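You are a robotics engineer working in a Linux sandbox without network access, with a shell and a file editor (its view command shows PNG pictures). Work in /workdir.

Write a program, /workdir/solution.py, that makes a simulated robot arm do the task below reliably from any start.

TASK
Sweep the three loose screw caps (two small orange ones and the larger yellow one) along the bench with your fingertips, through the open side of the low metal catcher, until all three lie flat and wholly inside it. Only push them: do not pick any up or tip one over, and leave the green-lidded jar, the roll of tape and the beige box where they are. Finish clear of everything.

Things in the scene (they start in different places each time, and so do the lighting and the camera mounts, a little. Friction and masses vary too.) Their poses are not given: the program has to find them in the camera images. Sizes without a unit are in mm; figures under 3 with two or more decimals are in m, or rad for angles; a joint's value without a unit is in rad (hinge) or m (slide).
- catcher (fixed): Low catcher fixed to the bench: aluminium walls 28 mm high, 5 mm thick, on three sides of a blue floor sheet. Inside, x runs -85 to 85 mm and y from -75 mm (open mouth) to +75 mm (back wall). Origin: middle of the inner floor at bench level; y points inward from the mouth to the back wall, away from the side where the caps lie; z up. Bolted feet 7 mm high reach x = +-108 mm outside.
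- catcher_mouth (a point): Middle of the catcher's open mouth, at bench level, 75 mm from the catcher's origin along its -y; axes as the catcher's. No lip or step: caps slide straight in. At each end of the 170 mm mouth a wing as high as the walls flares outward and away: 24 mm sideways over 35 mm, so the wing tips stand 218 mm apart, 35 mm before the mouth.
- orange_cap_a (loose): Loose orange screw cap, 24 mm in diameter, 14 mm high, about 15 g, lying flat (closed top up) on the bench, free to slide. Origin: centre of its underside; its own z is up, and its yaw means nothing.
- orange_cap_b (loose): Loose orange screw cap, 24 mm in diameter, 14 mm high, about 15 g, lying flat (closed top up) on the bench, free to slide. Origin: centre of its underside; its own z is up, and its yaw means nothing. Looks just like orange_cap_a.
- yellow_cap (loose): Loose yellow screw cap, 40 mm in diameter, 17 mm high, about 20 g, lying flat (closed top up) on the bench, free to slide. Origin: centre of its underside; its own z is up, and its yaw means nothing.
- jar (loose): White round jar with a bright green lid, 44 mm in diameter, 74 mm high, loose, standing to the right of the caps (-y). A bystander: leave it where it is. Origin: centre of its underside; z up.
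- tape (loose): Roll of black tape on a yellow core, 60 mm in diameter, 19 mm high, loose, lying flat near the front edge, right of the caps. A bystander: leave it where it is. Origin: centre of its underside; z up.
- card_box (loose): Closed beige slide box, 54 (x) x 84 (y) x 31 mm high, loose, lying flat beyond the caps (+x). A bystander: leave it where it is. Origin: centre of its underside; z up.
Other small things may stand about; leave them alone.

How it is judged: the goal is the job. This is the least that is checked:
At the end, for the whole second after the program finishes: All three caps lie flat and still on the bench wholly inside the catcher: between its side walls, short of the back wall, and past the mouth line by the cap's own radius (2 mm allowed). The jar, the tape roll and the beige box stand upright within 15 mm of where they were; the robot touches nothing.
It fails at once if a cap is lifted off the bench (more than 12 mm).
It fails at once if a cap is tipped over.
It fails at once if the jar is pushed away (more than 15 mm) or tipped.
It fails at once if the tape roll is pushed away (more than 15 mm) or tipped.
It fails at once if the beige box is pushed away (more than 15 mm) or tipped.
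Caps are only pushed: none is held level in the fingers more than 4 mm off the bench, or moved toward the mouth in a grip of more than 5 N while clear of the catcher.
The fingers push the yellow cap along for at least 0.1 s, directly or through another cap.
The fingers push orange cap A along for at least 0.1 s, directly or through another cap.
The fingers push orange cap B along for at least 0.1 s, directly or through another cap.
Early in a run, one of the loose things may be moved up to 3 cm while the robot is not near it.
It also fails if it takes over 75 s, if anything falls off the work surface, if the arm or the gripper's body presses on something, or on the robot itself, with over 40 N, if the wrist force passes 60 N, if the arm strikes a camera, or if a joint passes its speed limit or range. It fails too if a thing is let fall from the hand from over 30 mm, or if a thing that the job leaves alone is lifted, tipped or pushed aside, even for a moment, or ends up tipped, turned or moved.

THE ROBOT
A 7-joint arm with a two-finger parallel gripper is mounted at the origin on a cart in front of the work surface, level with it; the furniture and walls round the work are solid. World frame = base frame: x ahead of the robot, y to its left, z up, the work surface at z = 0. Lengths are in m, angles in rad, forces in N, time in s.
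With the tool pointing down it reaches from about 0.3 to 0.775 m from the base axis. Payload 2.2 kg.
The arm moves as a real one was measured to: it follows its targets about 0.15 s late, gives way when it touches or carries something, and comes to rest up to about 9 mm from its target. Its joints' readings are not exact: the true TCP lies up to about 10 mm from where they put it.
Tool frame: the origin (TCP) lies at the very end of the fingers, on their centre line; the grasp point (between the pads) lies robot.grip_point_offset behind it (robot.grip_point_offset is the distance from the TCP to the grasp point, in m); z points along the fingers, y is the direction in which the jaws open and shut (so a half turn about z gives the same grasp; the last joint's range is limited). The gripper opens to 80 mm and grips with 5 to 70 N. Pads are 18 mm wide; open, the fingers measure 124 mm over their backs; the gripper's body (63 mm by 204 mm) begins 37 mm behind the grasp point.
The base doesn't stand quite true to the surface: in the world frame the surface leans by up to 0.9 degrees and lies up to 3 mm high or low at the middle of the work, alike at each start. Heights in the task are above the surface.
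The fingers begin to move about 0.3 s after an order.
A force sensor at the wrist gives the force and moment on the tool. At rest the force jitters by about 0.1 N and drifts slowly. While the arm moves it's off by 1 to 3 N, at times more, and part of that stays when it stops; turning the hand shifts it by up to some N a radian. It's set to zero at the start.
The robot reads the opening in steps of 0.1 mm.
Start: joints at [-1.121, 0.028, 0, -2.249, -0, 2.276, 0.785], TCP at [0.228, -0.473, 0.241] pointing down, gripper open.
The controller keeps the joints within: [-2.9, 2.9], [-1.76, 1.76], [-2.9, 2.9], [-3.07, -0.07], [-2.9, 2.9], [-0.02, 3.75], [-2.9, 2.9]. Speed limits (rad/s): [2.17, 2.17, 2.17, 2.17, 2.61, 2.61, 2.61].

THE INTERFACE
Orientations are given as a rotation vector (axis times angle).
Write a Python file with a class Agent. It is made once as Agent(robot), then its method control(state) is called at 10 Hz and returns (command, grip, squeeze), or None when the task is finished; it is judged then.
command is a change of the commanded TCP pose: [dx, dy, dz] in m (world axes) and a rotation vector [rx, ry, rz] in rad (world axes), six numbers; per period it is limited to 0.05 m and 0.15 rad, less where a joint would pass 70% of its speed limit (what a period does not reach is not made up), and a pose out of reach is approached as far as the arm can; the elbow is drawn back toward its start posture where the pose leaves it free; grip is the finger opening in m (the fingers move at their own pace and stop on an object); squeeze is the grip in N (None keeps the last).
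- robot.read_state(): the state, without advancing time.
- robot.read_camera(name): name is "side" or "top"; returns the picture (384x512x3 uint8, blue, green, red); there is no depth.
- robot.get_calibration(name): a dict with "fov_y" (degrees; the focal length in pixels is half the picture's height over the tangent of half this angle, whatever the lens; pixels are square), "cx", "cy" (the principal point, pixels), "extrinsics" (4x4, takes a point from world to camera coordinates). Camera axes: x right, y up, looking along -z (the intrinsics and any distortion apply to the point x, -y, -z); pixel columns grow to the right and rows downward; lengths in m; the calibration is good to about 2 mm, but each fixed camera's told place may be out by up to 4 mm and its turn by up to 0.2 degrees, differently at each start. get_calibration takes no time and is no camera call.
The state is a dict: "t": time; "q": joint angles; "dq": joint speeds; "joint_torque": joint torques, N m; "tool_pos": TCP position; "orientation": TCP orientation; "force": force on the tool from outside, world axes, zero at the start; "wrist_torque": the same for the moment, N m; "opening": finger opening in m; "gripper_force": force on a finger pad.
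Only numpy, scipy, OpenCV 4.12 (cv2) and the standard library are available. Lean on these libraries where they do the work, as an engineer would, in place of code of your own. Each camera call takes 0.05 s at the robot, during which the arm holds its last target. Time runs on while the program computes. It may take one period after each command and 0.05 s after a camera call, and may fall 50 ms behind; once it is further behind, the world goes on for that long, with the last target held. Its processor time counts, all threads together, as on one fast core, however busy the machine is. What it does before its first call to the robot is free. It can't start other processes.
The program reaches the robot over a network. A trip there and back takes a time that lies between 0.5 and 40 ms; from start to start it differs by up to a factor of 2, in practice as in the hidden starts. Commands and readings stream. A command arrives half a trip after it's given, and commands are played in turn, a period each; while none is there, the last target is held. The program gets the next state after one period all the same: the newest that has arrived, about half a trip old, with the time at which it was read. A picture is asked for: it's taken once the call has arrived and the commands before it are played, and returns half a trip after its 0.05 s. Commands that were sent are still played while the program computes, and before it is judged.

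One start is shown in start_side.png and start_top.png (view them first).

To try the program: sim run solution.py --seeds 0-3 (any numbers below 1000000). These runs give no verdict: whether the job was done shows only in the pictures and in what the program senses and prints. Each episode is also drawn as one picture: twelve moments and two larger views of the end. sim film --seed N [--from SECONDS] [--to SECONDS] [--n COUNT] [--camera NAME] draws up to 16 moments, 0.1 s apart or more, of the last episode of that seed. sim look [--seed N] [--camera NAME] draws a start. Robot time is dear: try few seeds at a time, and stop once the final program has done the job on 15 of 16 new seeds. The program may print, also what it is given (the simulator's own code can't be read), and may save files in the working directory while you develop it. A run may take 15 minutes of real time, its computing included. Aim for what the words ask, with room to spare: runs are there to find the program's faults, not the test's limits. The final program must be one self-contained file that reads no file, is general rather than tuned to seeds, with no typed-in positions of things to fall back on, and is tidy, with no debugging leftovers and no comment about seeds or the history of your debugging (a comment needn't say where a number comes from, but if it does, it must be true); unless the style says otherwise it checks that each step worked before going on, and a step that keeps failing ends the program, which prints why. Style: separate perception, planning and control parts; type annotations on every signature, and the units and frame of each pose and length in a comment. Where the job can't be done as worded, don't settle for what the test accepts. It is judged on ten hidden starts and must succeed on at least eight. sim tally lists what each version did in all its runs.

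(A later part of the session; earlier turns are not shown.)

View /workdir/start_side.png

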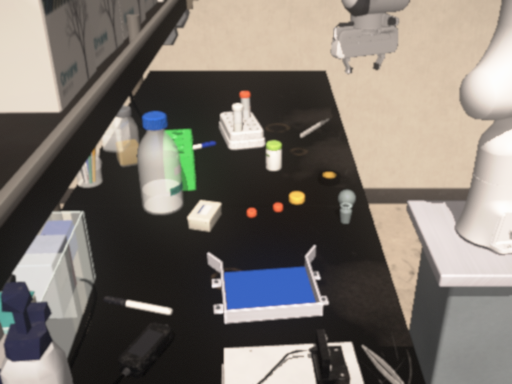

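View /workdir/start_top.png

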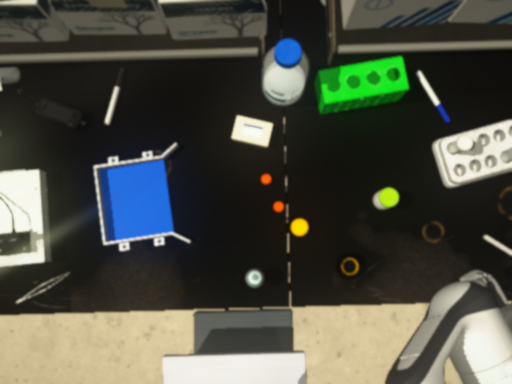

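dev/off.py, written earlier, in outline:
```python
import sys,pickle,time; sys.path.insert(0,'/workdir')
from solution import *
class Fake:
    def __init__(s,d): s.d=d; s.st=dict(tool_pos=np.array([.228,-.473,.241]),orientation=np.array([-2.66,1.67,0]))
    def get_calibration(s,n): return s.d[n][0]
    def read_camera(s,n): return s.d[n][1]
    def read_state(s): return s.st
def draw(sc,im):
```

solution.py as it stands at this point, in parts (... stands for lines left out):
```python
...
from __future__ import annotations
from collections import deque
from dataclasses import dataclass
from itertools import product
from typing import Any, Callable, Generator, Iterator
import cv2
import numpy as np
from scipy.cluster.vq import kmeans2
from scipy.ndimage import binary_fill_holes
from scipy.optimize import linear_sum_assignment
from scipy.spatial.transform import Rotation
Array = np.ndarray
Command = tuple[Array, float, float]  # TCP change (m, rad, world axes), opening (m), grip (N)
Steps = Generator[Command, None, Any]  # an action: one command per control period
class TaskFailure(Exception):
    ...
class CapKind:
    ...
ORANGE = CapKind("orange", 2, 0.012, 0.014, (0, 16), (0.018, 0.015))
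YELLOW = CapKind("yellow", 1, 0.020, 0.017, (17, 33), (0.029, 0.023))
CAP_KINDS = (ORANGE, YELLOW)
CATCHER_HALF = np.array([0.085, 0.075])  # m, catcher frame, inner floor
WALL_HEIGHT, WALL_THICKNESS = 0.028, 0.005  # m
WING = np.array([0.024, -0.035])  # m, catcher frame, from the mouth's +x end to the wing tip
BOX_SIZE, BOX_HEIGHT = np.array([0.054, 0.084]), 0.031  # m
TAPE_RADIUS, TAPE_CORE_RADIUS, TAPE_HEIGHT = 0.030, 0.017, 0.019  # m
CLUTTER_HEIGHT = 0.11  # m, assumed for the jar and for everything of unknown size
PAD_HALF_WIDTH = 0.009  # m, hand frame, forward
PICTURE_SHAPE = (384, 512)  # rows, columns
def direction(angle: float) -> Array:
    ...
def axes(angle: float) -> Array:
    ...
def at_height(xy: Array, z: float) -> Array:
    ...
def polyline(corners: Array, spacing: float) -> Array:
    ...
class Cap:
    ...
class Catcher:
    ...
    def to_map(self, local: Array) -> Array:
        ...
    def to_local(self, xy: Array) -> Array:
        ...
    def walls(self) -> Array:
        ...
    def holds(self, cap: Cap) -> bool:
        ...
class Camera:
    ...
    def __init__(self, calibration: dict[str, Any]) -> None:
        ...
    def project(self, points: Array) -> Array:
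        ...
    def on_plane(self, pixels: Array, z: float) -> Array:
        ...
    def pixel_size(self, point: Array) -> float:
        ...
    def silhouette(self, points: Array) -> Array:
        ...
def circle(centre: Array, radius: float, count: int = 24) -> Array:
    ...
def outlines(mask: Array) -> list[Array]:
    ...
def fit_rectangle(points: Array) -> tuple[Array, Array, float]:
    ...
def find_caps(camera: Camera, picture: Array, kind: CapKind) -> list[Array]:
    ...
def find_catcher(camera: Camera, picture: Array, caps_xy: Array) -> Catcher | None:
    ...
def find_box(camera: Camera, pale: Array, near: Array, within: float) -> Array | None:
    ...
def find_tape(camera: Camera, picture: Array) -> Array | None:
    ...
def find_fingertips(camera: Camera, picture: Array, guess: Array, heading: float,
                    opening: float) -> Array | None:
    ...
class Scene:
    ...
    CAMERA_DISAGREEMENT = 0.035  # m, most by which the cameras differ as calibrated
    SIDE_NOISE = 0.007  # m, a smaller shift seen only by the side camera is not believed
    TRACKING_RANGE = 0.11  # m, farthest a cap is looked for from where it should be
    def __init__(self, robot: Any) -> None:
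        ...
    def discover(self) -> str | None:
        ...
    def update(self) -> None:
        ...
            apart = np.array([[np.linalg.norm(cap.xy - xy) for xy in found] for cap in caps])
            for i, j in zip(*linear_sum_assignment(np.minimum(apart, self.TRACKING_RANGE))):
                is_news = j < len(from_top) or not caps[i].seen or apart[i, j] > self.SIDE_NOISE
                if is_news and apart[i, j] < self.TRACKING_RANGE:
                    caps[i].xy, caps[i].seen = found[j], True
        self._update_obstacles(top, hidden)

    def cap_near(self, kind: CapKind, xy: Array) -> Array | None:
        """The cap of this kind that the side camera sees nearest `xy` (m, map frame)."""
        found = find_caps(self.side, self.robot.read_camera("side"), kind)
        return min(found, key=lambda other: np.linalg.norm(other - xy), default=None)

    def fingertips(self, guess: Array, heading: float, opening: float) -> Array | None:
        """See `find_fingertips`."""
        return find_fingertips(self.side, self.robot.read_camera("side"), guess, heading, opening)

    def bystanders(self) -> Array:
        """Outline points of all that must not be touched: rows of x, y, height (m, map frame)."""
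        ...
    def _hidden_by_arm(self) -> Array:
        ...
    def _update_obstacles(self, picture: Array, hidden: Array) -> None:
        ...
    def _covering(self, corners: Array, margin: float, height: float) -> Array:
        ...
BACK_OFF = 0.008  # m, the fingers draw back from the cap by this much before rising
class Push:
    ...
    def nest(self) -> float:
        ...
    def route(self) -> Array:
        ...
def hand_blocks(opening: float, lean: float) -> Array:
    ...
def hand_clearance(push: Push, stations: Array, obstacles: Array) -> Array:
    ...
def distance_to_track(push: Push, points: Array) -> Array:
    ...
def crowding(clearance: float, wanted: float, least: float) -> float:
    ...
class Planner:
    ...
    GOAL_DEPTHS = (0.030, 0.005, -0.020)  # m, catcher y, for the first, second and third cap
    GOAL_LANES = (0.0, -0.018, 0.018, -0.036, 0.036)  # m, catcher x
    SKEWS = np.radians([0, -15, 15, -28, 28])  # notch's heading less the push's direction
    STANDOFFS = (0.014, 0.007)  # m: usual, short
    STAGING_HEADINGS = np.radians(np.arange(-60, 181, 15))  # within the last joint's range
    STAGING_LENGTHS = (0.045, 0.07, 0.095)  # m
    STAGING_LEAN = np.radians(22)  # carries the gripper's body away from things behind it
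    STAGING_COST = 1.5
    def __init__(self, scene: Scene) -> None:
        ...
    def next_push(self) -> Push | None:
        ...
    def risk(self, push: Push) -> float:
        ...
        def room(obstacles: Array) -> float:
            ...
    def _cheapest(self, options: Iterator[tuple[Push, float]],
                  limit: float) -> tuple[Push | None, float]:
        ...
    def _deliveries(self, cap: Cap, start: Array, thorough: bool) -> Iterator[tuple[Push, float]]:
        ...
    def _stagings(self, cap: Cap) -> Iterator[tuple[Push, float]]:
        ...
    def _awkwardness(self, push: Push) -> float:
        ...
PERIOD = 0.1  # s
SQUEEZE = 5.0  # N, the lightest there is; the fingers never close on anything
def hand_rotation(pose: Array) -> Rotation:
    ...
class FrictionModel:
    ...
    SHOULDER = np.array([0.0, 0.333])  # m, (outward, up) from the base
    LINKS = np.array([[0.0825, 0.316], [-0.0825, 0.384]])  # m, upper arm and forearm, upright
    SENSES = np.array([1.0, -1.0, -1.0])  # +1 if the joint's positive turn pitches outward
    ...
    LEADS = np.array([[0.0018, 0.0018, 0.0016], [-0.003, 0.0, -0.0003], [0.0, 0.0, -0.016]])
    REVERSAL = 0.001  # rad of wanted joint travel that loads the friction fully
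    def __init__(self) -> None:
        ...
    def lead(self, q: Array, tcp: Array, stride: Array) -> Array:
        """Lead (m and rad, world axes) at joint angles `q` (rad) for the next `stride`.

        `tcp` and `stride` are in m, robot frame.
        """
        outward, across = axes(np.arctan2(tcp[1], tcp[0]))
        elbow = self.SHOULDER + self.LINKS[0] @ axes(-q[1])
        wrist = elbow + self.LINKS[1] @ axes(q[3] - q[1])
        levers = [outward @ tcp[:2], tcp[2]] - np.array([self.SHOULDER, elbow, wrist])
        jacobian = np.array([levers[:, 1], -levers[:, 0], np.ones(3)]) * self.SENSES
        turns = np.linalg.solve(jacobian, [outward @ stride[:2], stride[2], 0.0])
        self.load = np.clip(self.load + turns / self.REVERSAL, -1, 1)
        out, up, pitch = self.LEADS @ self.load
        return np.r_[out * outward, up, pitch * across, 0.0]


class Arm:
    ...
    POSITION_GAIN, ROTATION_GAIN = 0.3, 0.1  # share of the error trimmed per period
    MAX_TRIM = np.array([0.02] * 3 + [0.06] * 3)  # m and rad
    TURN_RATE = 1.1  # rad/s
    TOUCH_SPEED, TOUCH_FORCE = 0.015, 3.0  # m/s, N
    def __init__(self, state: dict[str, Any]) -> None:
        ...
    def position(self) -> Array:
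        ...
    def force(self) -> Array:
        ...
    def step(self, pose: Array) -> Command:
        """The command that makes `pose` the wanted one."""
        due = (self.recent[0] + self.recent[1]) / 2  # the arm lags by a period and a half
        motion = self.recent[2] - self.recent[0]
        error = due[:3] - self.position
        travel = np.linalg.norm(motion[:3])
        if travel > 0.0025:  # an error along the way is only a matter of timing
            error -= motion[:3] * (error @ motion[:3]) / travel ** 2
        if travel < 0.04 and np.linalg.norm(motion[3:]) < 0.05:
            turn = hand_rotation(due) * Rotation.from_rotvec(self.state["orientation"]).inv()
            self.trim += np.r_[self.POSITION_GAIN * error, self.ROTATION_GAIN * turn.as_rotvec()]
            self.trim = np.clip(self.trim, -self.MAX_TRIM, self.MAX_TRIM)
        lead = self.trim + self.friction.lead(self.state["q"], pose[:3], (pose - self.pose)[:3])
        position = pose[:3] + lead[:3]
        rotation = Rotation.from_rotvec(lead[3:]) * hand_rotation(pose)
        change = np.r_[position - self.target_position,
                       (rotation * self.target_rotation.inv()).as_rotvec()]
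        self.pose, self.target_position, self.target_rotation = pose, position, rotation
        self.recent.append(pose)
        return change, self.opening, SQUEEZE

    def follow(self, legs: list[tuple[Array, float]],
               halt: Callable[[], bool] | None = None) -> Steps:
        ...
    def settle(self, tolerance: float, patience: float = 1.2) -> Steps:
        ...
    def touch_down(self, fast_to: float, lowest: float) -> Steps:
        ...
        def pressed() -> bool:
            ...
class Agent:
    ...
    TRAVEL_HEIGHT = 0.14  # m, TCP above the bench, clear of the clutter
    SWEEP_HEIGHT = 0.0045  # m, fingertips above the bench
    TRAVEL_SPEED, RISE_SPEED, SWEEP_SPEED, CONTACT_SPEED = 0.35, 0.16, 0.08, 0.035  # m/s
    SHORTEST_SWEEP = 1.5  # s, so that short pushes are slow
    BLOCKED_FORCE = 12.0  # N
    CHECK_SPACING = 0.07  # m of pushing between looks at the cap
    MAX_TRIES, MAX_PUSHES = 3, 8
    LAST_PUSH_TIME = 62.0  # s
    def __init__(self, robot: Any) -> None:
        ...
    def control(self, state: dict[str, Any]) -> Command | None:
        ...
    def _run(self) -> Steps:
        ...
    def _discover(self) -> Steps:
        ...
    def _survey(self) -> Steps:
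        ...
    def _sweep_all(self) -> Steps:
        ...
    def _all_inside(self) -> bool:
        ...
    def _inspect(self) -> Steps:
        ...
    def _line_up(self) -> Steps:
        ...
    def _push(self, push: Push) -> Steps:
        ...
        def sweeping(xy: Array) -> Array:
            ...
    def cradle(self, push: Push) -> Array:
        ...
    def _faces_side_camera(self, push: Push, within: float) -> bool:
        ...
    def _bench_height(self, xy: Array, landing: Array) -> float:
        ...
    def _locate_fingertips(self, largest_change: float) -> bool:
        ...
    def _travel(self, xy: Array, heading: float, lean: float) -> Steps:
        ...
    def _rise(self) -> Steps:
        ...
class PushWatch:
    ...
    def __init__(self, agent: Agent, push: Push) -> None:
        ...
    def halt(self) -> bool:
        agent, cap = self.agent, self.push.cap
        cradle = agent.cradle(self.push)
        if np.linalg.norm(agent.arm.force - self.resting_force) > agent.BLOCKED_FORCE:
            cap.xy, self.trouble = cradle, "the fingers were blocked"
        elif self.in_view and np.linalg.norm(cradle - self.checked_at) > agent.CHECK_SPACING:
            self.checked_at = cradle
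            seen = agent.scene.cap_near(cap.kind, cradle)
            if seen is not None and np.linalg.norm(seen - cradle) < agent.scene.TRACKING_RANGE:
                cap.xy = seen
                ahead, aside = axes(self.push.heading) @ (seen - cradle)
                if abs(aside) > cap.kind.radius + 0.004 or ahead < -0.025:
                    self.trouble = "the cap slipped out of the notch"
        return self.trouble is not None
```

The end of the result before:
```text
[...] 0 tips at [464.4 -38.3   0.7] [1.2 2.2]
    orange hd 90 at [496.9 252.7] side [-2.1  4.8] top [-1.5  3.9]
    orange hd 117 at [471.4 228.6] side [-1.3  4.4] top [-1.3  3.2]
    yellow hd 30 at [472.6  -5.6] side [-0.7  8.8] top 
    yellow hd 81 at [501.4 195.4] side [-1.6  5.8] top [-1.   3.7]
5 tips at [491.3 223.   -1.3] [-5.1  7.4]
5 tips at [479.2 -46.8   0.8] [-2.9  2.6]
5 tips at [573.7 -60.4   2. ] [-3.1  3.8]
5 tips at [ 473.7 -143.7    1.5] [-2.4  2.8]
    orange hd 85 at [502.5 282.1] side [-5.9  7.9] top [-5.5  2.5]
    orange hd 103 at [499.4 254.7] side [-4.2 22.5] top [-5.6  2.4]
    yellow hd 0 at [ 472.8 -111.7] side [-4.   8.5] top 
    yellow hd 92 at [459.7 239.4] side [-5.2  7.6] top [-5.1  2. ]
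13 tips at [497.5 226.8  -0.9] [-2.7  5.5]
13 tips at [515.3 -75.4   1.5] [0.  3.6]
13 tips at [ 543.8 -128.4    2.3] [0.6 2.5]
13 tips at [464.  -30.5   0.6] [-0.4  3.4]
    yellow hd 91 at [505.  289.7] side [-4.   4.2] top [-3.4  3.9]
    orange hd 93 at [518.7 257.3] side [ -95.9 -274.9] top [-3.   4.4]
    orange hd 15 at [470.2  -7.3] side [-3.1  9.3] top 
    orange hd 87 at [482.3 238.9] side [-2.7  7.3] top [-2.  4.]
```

```bash
cd /workdir; cat > dev/nest2.py <<'E'
import sys,pickle; sys.path.insert(0,'/workdir')
from solution import *
np.set_printoptions(precision=1,suppress=True,linewidth=200)
out=[]
for s in sys.argv[1:]:
  log,pics,cal,ev=pickle.load(open(f'/workdir/data/run_{s}.pkl','rb')); top=Camera(cal['top'])
  class F:
    def get_calibration(s,n): return cal[n]
    def read_camera(s,n): return pics[n=='side'][2]
    def read_state(s): return pics[0][1]
  sc=Scene(F()); sc.discover(); cams=dict(top=top,side=sc.side)
  for a,b,st,go,hd,ln,op in ev:
    if ln==0: continue
    kind=YELLOW if op>.02 else ORANGE
    for n,S,im in pics:
      if log[a]['t']-4<S['t']<log[b]['t']+3:
        f=[x*1e3 for x in find_caps(cams[n],im,kind) if np.linalg.norm(x-st)<.08]; print(s,n,'%.1f'%S['t'],f)
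        if n=='side':
            uv=cams[n].project(at_height(st,0)); out.append(cv2.resize(cv2.getRectSubPix(im,(90,70),(uv[0]-10,uv[1]-10)),None,fx=4,fy=4,interpolation=cv2.INTER_CUBIC))
    for l in log[a+22:b:3]: print('    ',l['tool_pos']*1e3,l['due'][:3]*1e3,np.degrees((hand_rotation(l['due']).inv()*Rotation.from_rotvec(l['orientation'])).as_rotvec()),l['opening'])
while len(out)%4: out.append(out[0]*0)
cv2.imwrite('/workdir/m2.png',np.vstack([np.hstack(out[i:i+4]) for i in range(0,len(out),4)]))
E
python3 dev/nest2.py 5 13; sim film --seed 13 --from 37 --to 41.5 --n 12
```

```text
5 top 30.0 [array([ 420., -108.])]
5 side 30.1 []
5 top 32.8 []
5 side 32.9 [array([ 420.2, -107.2])]
5 top 39.8 []
5 side 39.9 [array([ 468.9, -103.1])]
     [ 381.7 -111.2    3. ] [ 380.  -111.4    3.1] [ 0.3 -0.3  0.4] 0.029036
     [ 378.6 -110.3    3.4] [ 380.  -111.4    4.6] [ 0.5 -0.4  0.3] 0.029036
     [ 375.4 -109.3    4.3] [ 380.  -111.4    7.6] [ 0.8 -0.5  0.3] 0.029036
     [ 377.6 -109.8    7. ] [ 380.  -111.4    7.6] [ 0.9 -0.1  0.3] 0.029036
     [ 379.2 -110.9    9. ] [ 380.  -111.4    7.6] [0.7 0.1 0.1] 0.029036
     [ 388.7 -112.7   11.1] [ 384.2 -111.4    7.6] [ 0.5  0.9 -0.1] 0.029036
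     [ 396.6 -111.8    7.3] [ 392.7 -111.4    7.6] [ 0.4  0.7 -0.5] 0.029036
     [ 406.6 -111.4    6.4] [ 402.6 -111.4    7.6] [ 0.3  0.5 -0.8] 0.029036
     [ 417.  -111.6    7.6] [ 413.  -111.4    7.6] [ 0.2  0.4 -1. ] 0.029036
     [ 427.2 -111.6    7.9] [ 423.4 -111.4    7.6] [ 0.2  0.2 -0.8] 0.029036
     [ 437.5 -111.5    7.6] [ 433.8 -111.4    7.6] [ 0.1  0.1 -0.6] 0.029036
     [ 443.9 -111.7    7.1] [ 439.  -111.4    7.5] [ 0.  -0.1 -0.4] 0.029036
13 top 32.4 [array([422.8, -18.2])]
13 side 32.4 [array([422.8, -17.6])]
13 top 34.6 []
13 side 34.7 [array([423.2, -16.7])]
13 top 42.0 []
13 side 42.1 [array([467.,   2.])]
     [387.5 -28.7   4.8] [387.3 -29.1   0.8] [ 0.2 -0.3  0.4] 0.018056
     [387.  -28.7   2.3] [387.3 -29.1   2.4] [ 0.3 -0.2  0.4] 0.018056
     [383.2 -28.3   3.2] [387.3 -29.1   3.9] [ 0.5 -0.3  0.1] 0.018056
     [384.3 -28.1   6.7] [387.3 -29.1   6.9] [ 0.6 -0.1  0.1] 0.018056
     [385.2 -28.3   7.9] [387.3 -29.1   6.9] [0.6 0.1 0.2] 0.018056
     [386.6 -28.4   8.3] [387.3 -29.1   6.9] [0.7 0.3 0.2] 0.018056
     [396.1 -28.    9.7] [391.3 -28.    6.9] [0.5 0.8 0.2] 0.018056
     [403.9 -25.4   5.6] [399.6 -25.8   6.9] [ 0.4  0.6 -0.2] 0.018056
     [413.4 -22.4   5.9] [409.2 -23.2   6.9] [ 0.3  0.4 -0.5] 0.018056
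     [423.3 -19.8   7.2] [419.2 -20.5   6.9] [ 0.3  0.3 -0.8] 0.018056
     [433.1 -17.4   7.2] [429.2 -17.8   6.8] [ 0.2  0.2 -1.1] 0.018056
     [442.9 -14.7   6.9] [439.3 -15.1   6.8] [ 0.1  0.1 -0.9] 0.018056
     [449.  -13.    6.4] [444.3 -13.8   6.8] [ 0.  -0.1 -0.6] 0.018056
picture: /workdir/pics/part_0_13.png
```

View /workdir/pics/part_0_13.png

View /workdir/m2.png

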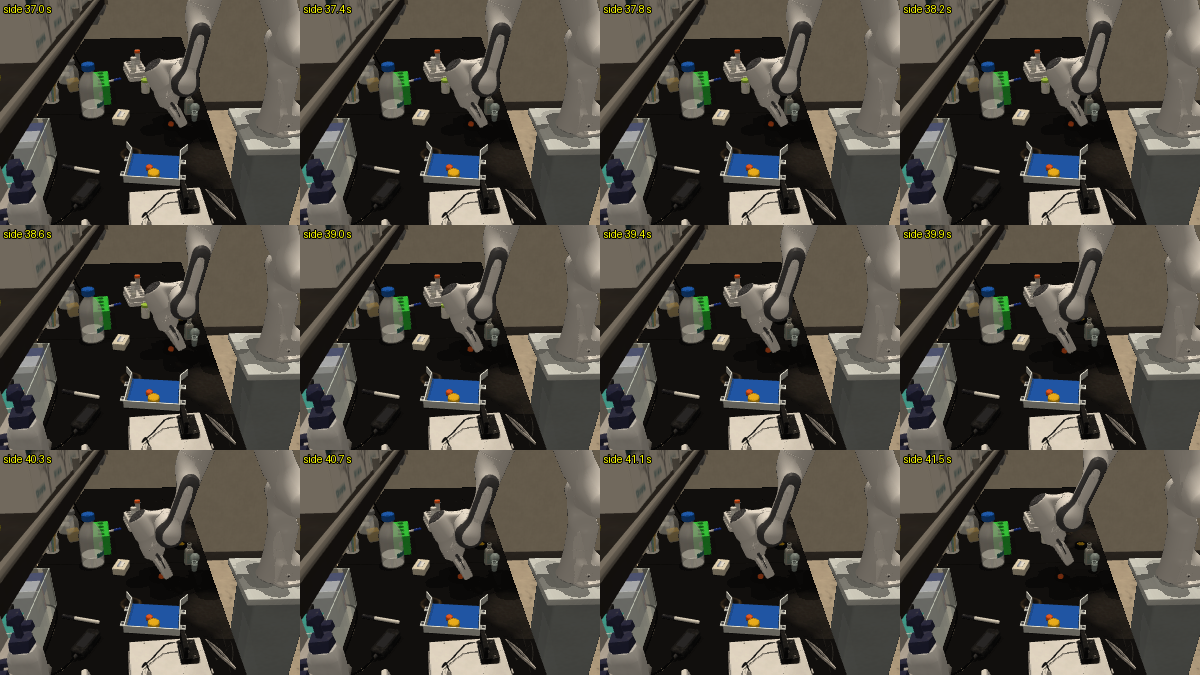

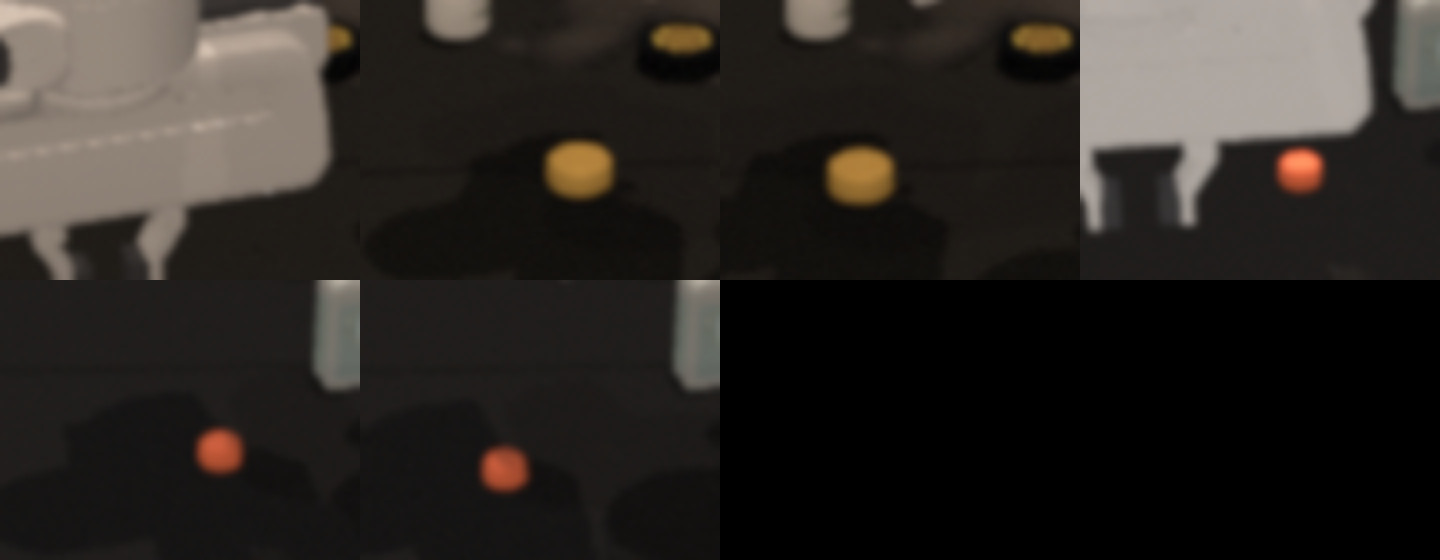

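```bash
cd /workdir; python3 - <<'E'
s=open('solution.py').read()
s=s.replace('''        """Lead (m and rad, world axes) at joint angles `q` (rad) for the next `stride`.

        `tcp` and `stride` are in m, robot frame.
        """''','''        """Lead for the next `stride` (both m and rad, world axes).

        `q` holds the joint angles (rad) and `tcp` is in m, robot frame.
        """''')
s=s.replace("[outward @ stride[:2], stride[2], 0.0])","[outward @ stride[:2], stride[2], across @ stride[3:5]])")
a=s.index("        due = (self.recent[0]"); b=s.index("        position = pose[:3] + lead[:3]")
s=s[:a]+'''        due = 0.8 * self.recent[0] + 0.2 * self.recent[1]  # where the lagging arm should be
        motion = self.recent[2] - self.recent[0]
        error = due[:3] - self.position
        sweep = np.linalg.norm(motion[:2])
        if sweep > 0.004:  # camera calls upset the timing of a sweep, so only its line counts
            error[:2] -= motion[:2] * (error[:2] @ motion[:2]) / sweep ** 2
        if np.linalg.norm(motion[:3]) < 0.028 and np.linalg.norm(motion[3:]) < 0.05:
            turn = hand_rotation(due) * Rotation.from_rotvec(self.state["orientation"]).inv()
            self.trim += np.r_[self.POSITION_GAIN * error, self.ROTATION_GAIN * turn.as_rotvec()]
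            self.trim = np.clip(self.trim, -self.MAX_TRIM, self.MAX_TRIM)
        stride = np.r_[(pose - self.pose)[:3],
                       (hand_rotation(pose) * hand_rotation(self.pose).inv()).as_rotvec()]
        lead = self.trim + self.friction.lead(self.state["q"], pose[:3], stride)
'''+s[b:]
s=s.replace('''        turns = np.linalg.solve(jacobian, [outward @ stride[:2], stride[2], across @ stride[3:5]])
''','''        in_plane = [outward @ stride[:2], stride[2], across @ stride[3:5]]
        turns = np.linalg.solve(jacobian, in_plane)
''')
a=s.index("    def cap_near("); b=s.index("    def fingertips(")
s=s[:a]+'''    def follow_cap(self, cap: Cap, expected: Array) -> Array | None:
        """Where the side camera sees `cap`, which should be at `expected` (m, map frame)."""
        others = [other.xy for other in self.caps if other is not cap and other.kind is cap.kind]
        best, least = None, self.TRACKING_RANGE
        for xy in find_caps(self.side, self.robot.read_camera("side"), cap.kind):
            miss = np.linalg.norm(xy - expected)
            if miss < least and all(np.linalg.norm(xy - other) > miss for other in others):
                best, least = xy, miss
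        return best

'''+s[b:]
s=s.replace('''            seen = agent.scene.cap_near(cap.kind, cradle)
            if seen is not None and np.linalg.norm(seen - cradle) < agent.scene.TRACKING_RANGE:''','''            seen = agent.scene.follow_cap(cap, cradle)
            if seen is not None:''')
open('solution.py','w').write(s)
E
sed -i 's/due=(s.arm.recent\[0\]+s.arm.recent\[1\])\/2/due=.8*s.arm.recent[0]+.2*s.arm.recent[1]/' dev/wrap.txt
cat > dev/mc.py <<'E'
from off import *
from multiprocessing import Pool
def trial(i):
    cv2.setNumThreads(1)
    rng=np.random.default_rng(i); d=pickle.load(open(f'/workdir/data/start_{i%16}.pkl','rb')); sc=Scene(Fake(d)); sc.discover()
    for c,x in zip(sc.caps,rng.permutation([.425,.485,.545])): c.xy=np.array([x+rng.uniform(-.011,.011),rng.uniform(-.165,-.01)])
    for _ in range(50):
        k=rng.integers(4); v=rng.uniform(.015,.03)*direction(rng.uniform(0,7)); old=[c.xy.copy() for c in sc.caps],sc.box.copy()
        if k<3: sc.caps[k].xy=sc.caps[k].xy+v
        else: sc.box=sc.box+v
        b=sc.bystanders()
        if all(np.linalg.norm(a.xy-c.xy)>a.kind.radius+c.kind.radius+.002 for a in sc.caps for c in sc.caps if a is not c) and all(np.linalg.norm(b[:,:2]-c.xy,axis=1).min()>c.kind.radius+.002 for c in sc.caps): break
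        for c,x in zip(sc.caps,old[0]): c.xy=x
        sc.box=old[1]
    n=0; room=1; T=0; txt=[str([(c.kind.name[0],c.xy) for c in sc.caps])+str(sc.box.min(0))]
    while n<7:
        t=time.process_time(); pl=Planner(sc)
        if not pl.waiting: return i,n,room,T,txt
        p=pl.next_push(); T=max(T,time.process_time()-t)
        if p is None: break
        r=hand_clearance(p,polyline(p.route(),.004),pl.bystanders).min(); room=min(room,r); txt.append(desc(p)+' room %.0f risk %.1f'%(r*1e3,pl.risk(p)))
        p.cap.xy=p.goal+rng.normal(0,.003,2); n+=1
    return i,99,room,T,txt
if __name__=='__main__':
    R=Pool(4).map(trial,range(480)); n=np.array([r[1] for r in R]); room=np.array([r[2] for r in R])
    print(np.unique(n,return_counts=True),np.percentile(room,[1,3,5,10,25,50])*1e3,max(r[3] for r in R))
    for r in [r for r in R if r[1]>5 or r[2]<.009][:25]: print(r[:3]); print('   '+'\n   '.join(r[4]))
E
cd dev; OMP_NUM_THREADS=1 OPENBLAS_NUM_THREADS=1 python3 mc.py
```

```text
(array([ 3,  4,  5, 99]), array([ 44, 403,  15,  18])) [ 7.481  9.319 11.698 13.618 16.111 18.078] 1.1034629030000005
(24, 4, np.float64(0.007840914294112803))
   [('o', array([ 0.483, -0.076])), ('o', array([ 0.568, -0.091])), ('y', array([ 0.427, -0.03 ]))][ 0.6   -0.142]
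   orange [ 0.483 -0.076]->[0.468 0.292] hd 92 skew 0 lean 0 op 0.018 so 0.014 room 43 risk 0.0
   yellow [ 0.427 -0.03 ]->[ 0.466 -0.007] hd 30 skew 0 lean 22 op 0.029 so 0.014 room 28 risk 0.0
   yellow [ 0.468 -0.005]->[0.507 0.273] hd 82 skew 0 lean 0 op 0.029 so 0.014 room 21 risk 0.0
   orange [ 0.568 -0.091]->[0.493 0.245] hd 75 skew -28 lean 0 op 0.015 so 0.014 room 8 risk 3.6
(25, 4, np.float64(0.004179047669232432))
   [('o', array([ 0.474, -0.131])), ('o', array([ 0.542, -0.165])), ('y', array([0.418, 0.005]))][ 0.613 -0.1  ]
   orange [ 0.542 -0.165]->[0.501 0.256] hd 96 skew 0 lean 0 op 0.018 so 0.014 room 23 risk 0.0
   orange [ 0.474 -0.131]->[0.522 0.234] hd 110 skew 28 lean 0 op 0.018 so 0.014 room 16 risk 0.1
   yellow [0.418 0.005]->[0.479 0.04 ] hd 30 skew 0 lean 0 op 0.029 so 0.007 room 4 risk 5.9
   yellow [0.479 0.044]->[0.49  0.204] hd 86 skew 0 lean 0 op 0.029 so 0.014 room 39 risk 0.0
(30, 5, np.float64(0.007936814569464302))
   [('o', array([ 0.423, -0.151])), ('o', array([ 0.487, -0.044])), ('y', array([ 0.553, -0.114]))][ 0.579 -0.092]
   orange [ 0.487 -0.044]->[0.491 0.264] hd 89 skew 0 lean 0 op 0.018 so 0.014 room 33 risk 0.0
   orange [ 0.423 -0.151]->[ 0.467 -0.162] hd -15 skew -0 lean 22 op 0.018 so 0.014 room 26 risk 0.0
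   orange [ 0.468 -0.162]->[0.513 0.242] hd 84 skew 0 lean 0 op 0.018 so 0.014 room 18 risk 0.0
   yellow [ 0.553 -0.114]->[ 0.514 -0.092] hd 150 skew 0 lean 0 op 0.029 so 0.014 room 8 risk 3.1
   yellow [ 0.518 -0.086]->[0.483 0.211] hd 97 skew 0 lean 0 op 0.029 so 0.014 room 23 risk 0.0
(54, 99, np.float64(0.018775613084596313))
   [('o', array([ 0.425, -0.153])), ('o', array([ 0.575, -0.145])), ('y', array([ 0.484, -0.062]))][ 0.603 -0.186]
   yellow [ 0.484 -0.062]->[0.484 0.257] hd 90 skew 0 lean 0 op 0.029 so 0.014 room 22 risk 0.0
   orange [ 0.425 -0.153]->[ 0.493 -0.171] hd -15 skew 0 lean 22 op 0.018 so 0.014 room 19 risk 0.0
   orange [ 0.492 -0.173]->[0.447 0.234] hd 96 skew 0 lean 0 op 0.018 so 0.014 room 24 risk 0.0
(70, 4, np.float64(0.006695001739574727))
   [('o', array([ 0.481, -0.015])), ('o', array([ 0.55 , -0.094])), ('y', array([ 0.417, -0.138]))][ 0.603 -0.186]
   orange [ 0.481 -0.015]->[0.484 0.257] hd 89 skew 0 lean 0 op 0.018 so 0.014 room 36 risk 0.0
   orange [ 0.55  -0.094]->[0.465 0.233] hd 105 skew 0 lean 0 op 0.018 so 0.014 room 21 risk 0.0
   yellow [ 0.417 -0.138]->[ 0.485 -0.156] hd -15 skew 0 lean 22 op 0.029 so 0.007 room 7 risk 3.9
   yellow [ 0.488 -0.158]->[0.499 0.206] hd 88 skew 0 lean 0 op 0.029 so 0.014 room 26 risk 0.0
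(87, 4, np.float64(0.008571393622978055))
   [('o', array([ 0.491, -0.138])), ('o', array([ 0.545, -0.099])), ('y', array([ 0.405, -0.059]))][ 0.61  -0.066]
   orange [ 0.491 -0.138]->[0.492 0.289] hd 90 skew 0 lean 0 op 0.018 so 0.014 room 33 risk 0.0
   orange [ 0.545 -0.099]->[0.506 0.261] hd 96 skew 0 lean 0 op 0.018 so 0.014 room 36 risk 0.0
   yellow [ 0.405 -0.059]->[ 0.472 -0.041] hd 15 skew -0 lean 22 op 0.029 so 0.007 room 9 risk 2.7
   yellow [ 0.473 -0.044]->[0.449 0.244] hd 95 skew 0 lean 0 op 0.029 so 0.014 room 19 risk 0.0
(91, 4, np.float64(0.007142102764868052))
   [('o', array([ 0.492, -0.12 ])), ('o', array([ 0.432, -0.025])), ('y', array([ 0.54 , -0.027]))][ 0.576 -0.104]
   orange [ 0.492 -0.12 ]->[0.462 0.264] hd 94 skew 0 lean 0 op 0.018 so 0.014 room 35 risk 0.0
   orange [ 0.432 -0.025]->[0.464 0.007] hd 45 skew 0 lean 22 op 0.018 so 0.014 room 19 risk 0.0
   orange [0.464 0.011]->[0.439 0.244] hd 96 skew 0 lean 0 op 0.018 so 0.014 room 33 risk 0.0
   yellow [ 0.54  -0.027]->[0.45  0.215] hd 82 skew -28 lean 0 op 0.029 so 0.014 room 7 risk 4.3
(116, 4, np.float64(0.004314852712681059))
   [('o', array([ 0.433, -0.017])), ('o', array([ 0.555, -0.086])), ('y', array([ 0.487, -0.118]))][ 0.583 -0.134]
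   yellow [ 0.487 -0.118]->[0.505 0.267] hd 87 skew 0 lean 0 op 0.029 so 0.014 room 46 risk 0.0
   orange [ 0.433 -0.017]->[ 0.477 -0.005] hd 15 skew -0 lean 0 op 0.018 so 0.014 room 16 risk 0.1
   orange [ 0.48  -0.008]->[0.465 0.25 ] hd 93 skew 0 lean 0 op 0.018 so 0.014 room 45 risk 0.0
   orange [ 0.555 -0.086]->[0.53 0.21] hd 67 skew -28 lean 0 op 0.015 so 0.014 room 4 risk 6.7
(125, 4, np.float64(0.006562895564495942))
   [('o', array([ 0.485, -0.105])), ('o', array([ 0.418, -0.149])), ('y', array([ 0.565, -0.028]))][ 0.593 -0.116]
   orange [ 0.485 -0.105]->[0.504 0.286] hd 87 skew 0 lean 0 op 0.018 so 0.014 room 26 risk 0.0
   orange [ 0.418 -0.149]->[ 0.479 -0.184] hd -30 skew 0 lean 22 op 0.018 so 0.014 room 17 risk 0.0
   orange [ 0.475 -0.183]->[0.537 0.257] hd 82 skew 0 lean 0 op 0.018 so 0.014 room 19 risk 0.0
   yellow [ 0.565 -0.028]->[0.499 0.237] hd 76 skew -28 lean 0 op 0.029 so 0.014 room 7 risk 4.0
(128, 99, np.float64(0.015972063254132172))
   [('o', array([ 0.402, -0.092])), ('o', array([ 0.483, -0.153])), ('y', array([ 0.547, -0.022]))][ 0.606 -0.058]
   orange [ 0.483 -0.153]->[0.498 0.252] hd 88 skew 0 lean 0 op 0.018 so 0.014 room 23 risk 0.0
   yellow [ 0.547 -0.022]->[0.457 0.237] hd 109 skew 0 lean 0 op 0.029 so 0.014 room 16 risk 0.1
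(136, 5, np.float64(0.008892368644166794))
   [('o', array([ 0.416, -0.147])), ('o', array([ 0.482, -0.035])), ('y', array([ 0.559, -0.029]))][ 0.6   -0.142]
   orange [ 0.482 -0.035]->[0.468 0.292] hd 93 skew 0 lean 0 op 0.018 so 0.014 room 44 risk 0.0
   orange [ 0.416 -0.147]->[ 0.447 -0.179] hd -45 skew 0 lean 0 op 0.018 so 0.014 room 30 risk 0.0
   orange [ 0.447 -0.175]->[0.489 0.27 ] hd 85 skew 0 lean 0 op 0.018 so 0.014 room 19 risk 0.0
   yellow [ 0.559 -0.029]->[0.594 0.032] hd 60 skew 0 lean 0 op 0.029 so 0.014 room 9 risk 2.6
   yellow [0.59  0.031]->[0.457 0.24 ] hd 122 skew 0 lean 0 op 0.029 so 0.014 room 29 risk 0.0
(171, 99, np.float64(0.02715700722963081))
   [('o', array([ 0.492, -0.08 ])), ('o', array([ 0.543, -0.096])), ('y', array([ 0.434, -0.072]))][ 0.569 -0.105]
   orange [ 0.492 -0.08 ]->[0.462 0.264] hd 95 skew 0 lean 0 op 0.018 so 0.014 room 39 risk 0.0
   yellow [ 0.434 -0.072]->[ 0.477 -0.06 ] hd 15 skew 0 lean 22 op 0.029 so 0.014 room 31 risk 0.0
   yellow [ 0.476 -0.064]->[0.421 0.248] hd 100 skew 0 lean 0 op 0.029 so 0.014 room 27 risk 0.0
(203, 99, np.float64(0.01734485145265137))
   [('o', array([ 0.416, -0.129])), ('o', array([ 0.567, -0.034])), ('y', array([ 0.488, -0.097]))][ 0.59  -0.088]
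   yellow [ 0.488 -0.097]->[0.445 0.268] hd 97 skew 0 lean 0 op 0.029 so 0.014 room 33 risk 0.0
   orange [ 0.416 -0.129]->[ 0.486 -0.129] hd 0 skew 0 lean 22 op 0.018 so 0.007 room 17 risk 0.0
   orange [ 0.48  -0.127]->[0.474 0.235] hd 91 skew 0 lean 0 op 0.018 so 0.014 room 23 risk 0.0
(226, 4, np.float64(0.008437367038872615))
   [('o', array([ 0.485, -0.044])), ('o', array([ 0.552, -0.07 ])), ('y', array([ 0.416, -0.094]))][ 0.613 -0.133]
   orange [ 0.485 -0.044]->[0.478 0.255] hd 91 skew 0 lean 0 op 0.018 so 0.014 room 27 risk 0.0
   orange [ 0.552 -0.07 ]->[0.438 0.238] hd 110 skew 0 lean 0 op 0.018 so 0.014 room 20 risk 0.0
   yellow [ 0.416 -0.094]->[ 0.484 -0.076] hd 15 skew -0 lean 22 op 0.029 so 0.007 room 8 risk 2.8
   yellow [ 0.488 -0.076]->[0.468 0.206] hd 94 skew 0 lean 0 op 0.029 so 0.014 room 30 risk 0.0
(240, 99, np.float64(0.03043050455717151))
   [('o', array([ 0.414, -0.128])), ('o', array([ 0.543, -0.084])), ('y', array([ 0.452, -0.113]))][ 0.606 -0.058]
   orange [ 0.543 -0.084]->[0.48  0.257] hd 100 skew 0 lean 0 op 0.018 so 0.014 room 30 risk 0.0
(251, 99, np.float64(0.01685478228723984))
   [('o', array([ 0.494, -0.131])), ('o', array([ 0.542, -0.071])), ('y', array([ 0.4  , -0.126]))][ 0.59  -0.088]
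   orange [ 0.494 -0.131]->[0.462 0.264] hd 95 skew 0 lean 0 op 0.018 so 0.014 room 36 risk 0.0
   orange [ 0.542 -0.071]->[0.421 0.248] hd 83 skew -28 lean 0 op 0.018 so 0.014 room 17 risk 0.0
(254, 99, np.float64(0.020672278900562127))
   [('o', array([ 0.486, -0.049])), ('o', array([ 0.418, -0.075])), ('y', array([ 0.568, -0.017]))][ 0.59  -0.074]
   orange [ 0.486 -0.049]->[0.491 0.264] hd 89 skew 0 lean 0 op 0.018 so 0.014 room 31 risk 0.0
   orange [ 0.418 -0.075]->[ 0.486 -0.057] hd 15 skew -0 lean 22 op 0.018 so 0.014 room 21 risk 0.0
   orange [ 0.486 -0.058]->[0.513 0.242] hd 85 skew 0 lean 0 op 0.018 so 0.014 room 27 risk 0.0
(259, 99, np.float64(0.02070936173827142))
   [('o', array([ 0.486, -0.066])), ('o', array([ 0.429, -0.117])), ('y', array([ 0.575, -0.142]))][ 0.601 -0.138]
   orange [ 0.486 -0.066]->[0.458 0.249] hd 95 skew 0 lean 0 op 0.018 so 0.014 room 43 risk 0.0
   orange [ 0.429 -0.117]->[ 0.468 -0.139] hd -30 skew -0 lean 0 op 0.018 so 0.014 room 21 risk 0.0
   orange [ 0.47  -0.138]->[0.441 0.223] hd 94 skew 0 lean 0 op 0.018 so 0.014 room 21 risk 0.0
(283, 99, np.float64(0.02005716355978189))
   [('o', array([ 0.541, -0.094])), ('o', array([ 0.414, -0.068])), ('y', array([ 0.483, -0.026]))][ 0.565 -0.099]
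   yellow [ 0.483 -0.026]->[0.445 0.268] hd 97 skew 0 lean 0 op 0.029 so 0.014 room 38 risk 0.0
   orange [ 0.414 -0.068]->[ 0.482 -0.05 ] hd 15 skew -0 lean 22 op 0.018 so 0.014 room 20 risk 0.0
   orange [ 0.479 -0.048]->[0.474 0.235] hd 91 skew 0 lean 0 op 0.018 so 0.014 room 24 risk 0.0
(290, 4, np.float64(0.008289577859054723))
   [('o', array([ 0.478, -0.112])), ('o', array([ 0.41 , -0.105])), ('y', array([ 0.546, -0.145]))][ 0.613 -0.133]
   orange [ 0.478 -0.112]->[0.478 0.255] hd 90 skew 0 lean 0 op 0.018 so 0.014 room 19 risk 0.0
   yellow [ 0.546 -0.145]->[0.438 0.238] hd 106 skew 0 lean 0 op 0.029 so 0.014 room 21 risk 0.0
   orange [ 0.41  -0.105]->[ 0.48  -0.105] hd 0 skew 0 lean 22 op 0.018 so 0.007 room 8 risk 2.9
   orange [ 0.483 -0.106]->[0.468 0.206] hd 93 skew 0 lean 0 op 0.018 so 0.014 room 24 risk 0.0
(323, 5, np.float64(0.0077454325142838135))
   [('o', array([ 0.492, -0.014])), ('o', array([ 0.43 , -0.146])), ('y', array([ 0.55 , -0.071]))][ 0.584 -0.138]
   orange [ 0.492 -0.014]->[0.458 0.249] hd 97 skew 0 lean 0 op 0.018 so 0.014 room 55 risk 0.0
   orange [ 0.43  -0.146]->[ 0.462 -0.114] hd 45 skew 0 lean 0 op 0.018 so 0.014 room 22 risk 0.0
   orange [ 0.467 -0.115]->[0.495 0.225] hd 85 skew 0 lean 0 op 0.018 so 0.014 room 30 risk 0.0
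   yellow [ 0.55  -0.071]->[0.574 0.021] hd 75 skew 0 lean 0 op 0.029 so 0.014 room 8 risk 3.2
   yellow [0.578 0.022]->[0.442 0.198] hd 128 skew 0 lean 0 op 0.029 so 0.014 room 17 risk 0.1
(356, 4, np.float64(0.0077548896213899925))
   [('o', array([ 0.423, -0.068])), ('o', array([ 0.566, -0.101])), ('y', array([ 0.491, -0.053]))][ 0.601 -0.127]
   yellow [ 0.491 -0.053]->[0.505 0.267] hd 88 skew 0 lean 0 op 0.029 so 0.014 room 46 risk 0.0
   orange [ 0.423 -0.068]->[ 0.466 -0.056] hd 15 skew 0 lean 22 op 0.018 so 0.014 room 28 risk 0.0
   orange [ 0.467 -0.059]->[0.465 0.25 ] hd 90 skew 0 lean 0 op 0.018 so 0.014 room 30 risk 0.0
   orange [ 0.566 -0.101]->[0.512 0.214] hd 72 skew -28 lean 0 op 0.015 so 0.014 room 8 risk 3.2
(359, 99, np.float64(0.020123222107091845))
   [('o', array([ 0.428, -0.1  ])), ('o', array([ 0.582, -0.042])), ('y', array([ 0.492, -0.124]))][ 0.61  -0.066]
   yellow [ 0.492 -0.124]->[0.492 0.289] hd 90 skew 0 lean 0 op 0.029 so 0.014 room 34 risk 0.0
   orange [ 0.428 -0.1  ]->[ 0.495 -0.082] hd 15 skew -0 lean 22 op 0.018 so 0.014 room 20 risk 0.0
   orange [ 0.499 -0.085]->[0.453 0.269] hd 97 skew 0 lean 0 op 0.018 so 0.014 room 43 risk 0.0
(360, 99, np.float64(0.02485834809890615))
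   [('o', array([ 0.578, -0.029])), ('o', array([ 0.428, -0.095])), ('y', array([ 0.48 , -0.105]))][ 0.6   -0.142]
   yellow [ 0.48  -0.105]->[0.468 0.292] hd 92 skew 0 lean 0 op 0.029 so 0.014 room 39 risk 0.0
   orange [ 0.428 -0.095]->[ 0.471 -0.083] hd 15 skew 0 lean 22 op 0.018 so 0.014 room 25 risk 0.0
   orange [ 0.471 -0.087]->[0.436 0.262] hd 96 skew 0 lean 0 op 0.018 so 0.014 room 27 risk 0.0
(367, 99, np.float64(0.030187793493439544))
   [('o', array([ 0.43, -0.08])), ('o', array([ 0.496, -0.066])), ('y', array([ 0.553, -0.011]))][ 0.574 -0.124]
   orange [ 0.496 -0.066]->[0.495 0.286] hd 90 skew 0 lean 0 op 0.018 so 0.014 room 46 risk 0.0
   orange [ 0.43 -0.08]->[ 0.474 -0.068] hd 15 skew 0 lean 22 op 0.018 so 0.014 room 30 risk 0.0
   orange [ 0.473 -0.063]->[0.454 0.269] hd 93 skew 0 lean 0 op 0.018 so 0.014 room 32 risk 0.0
```

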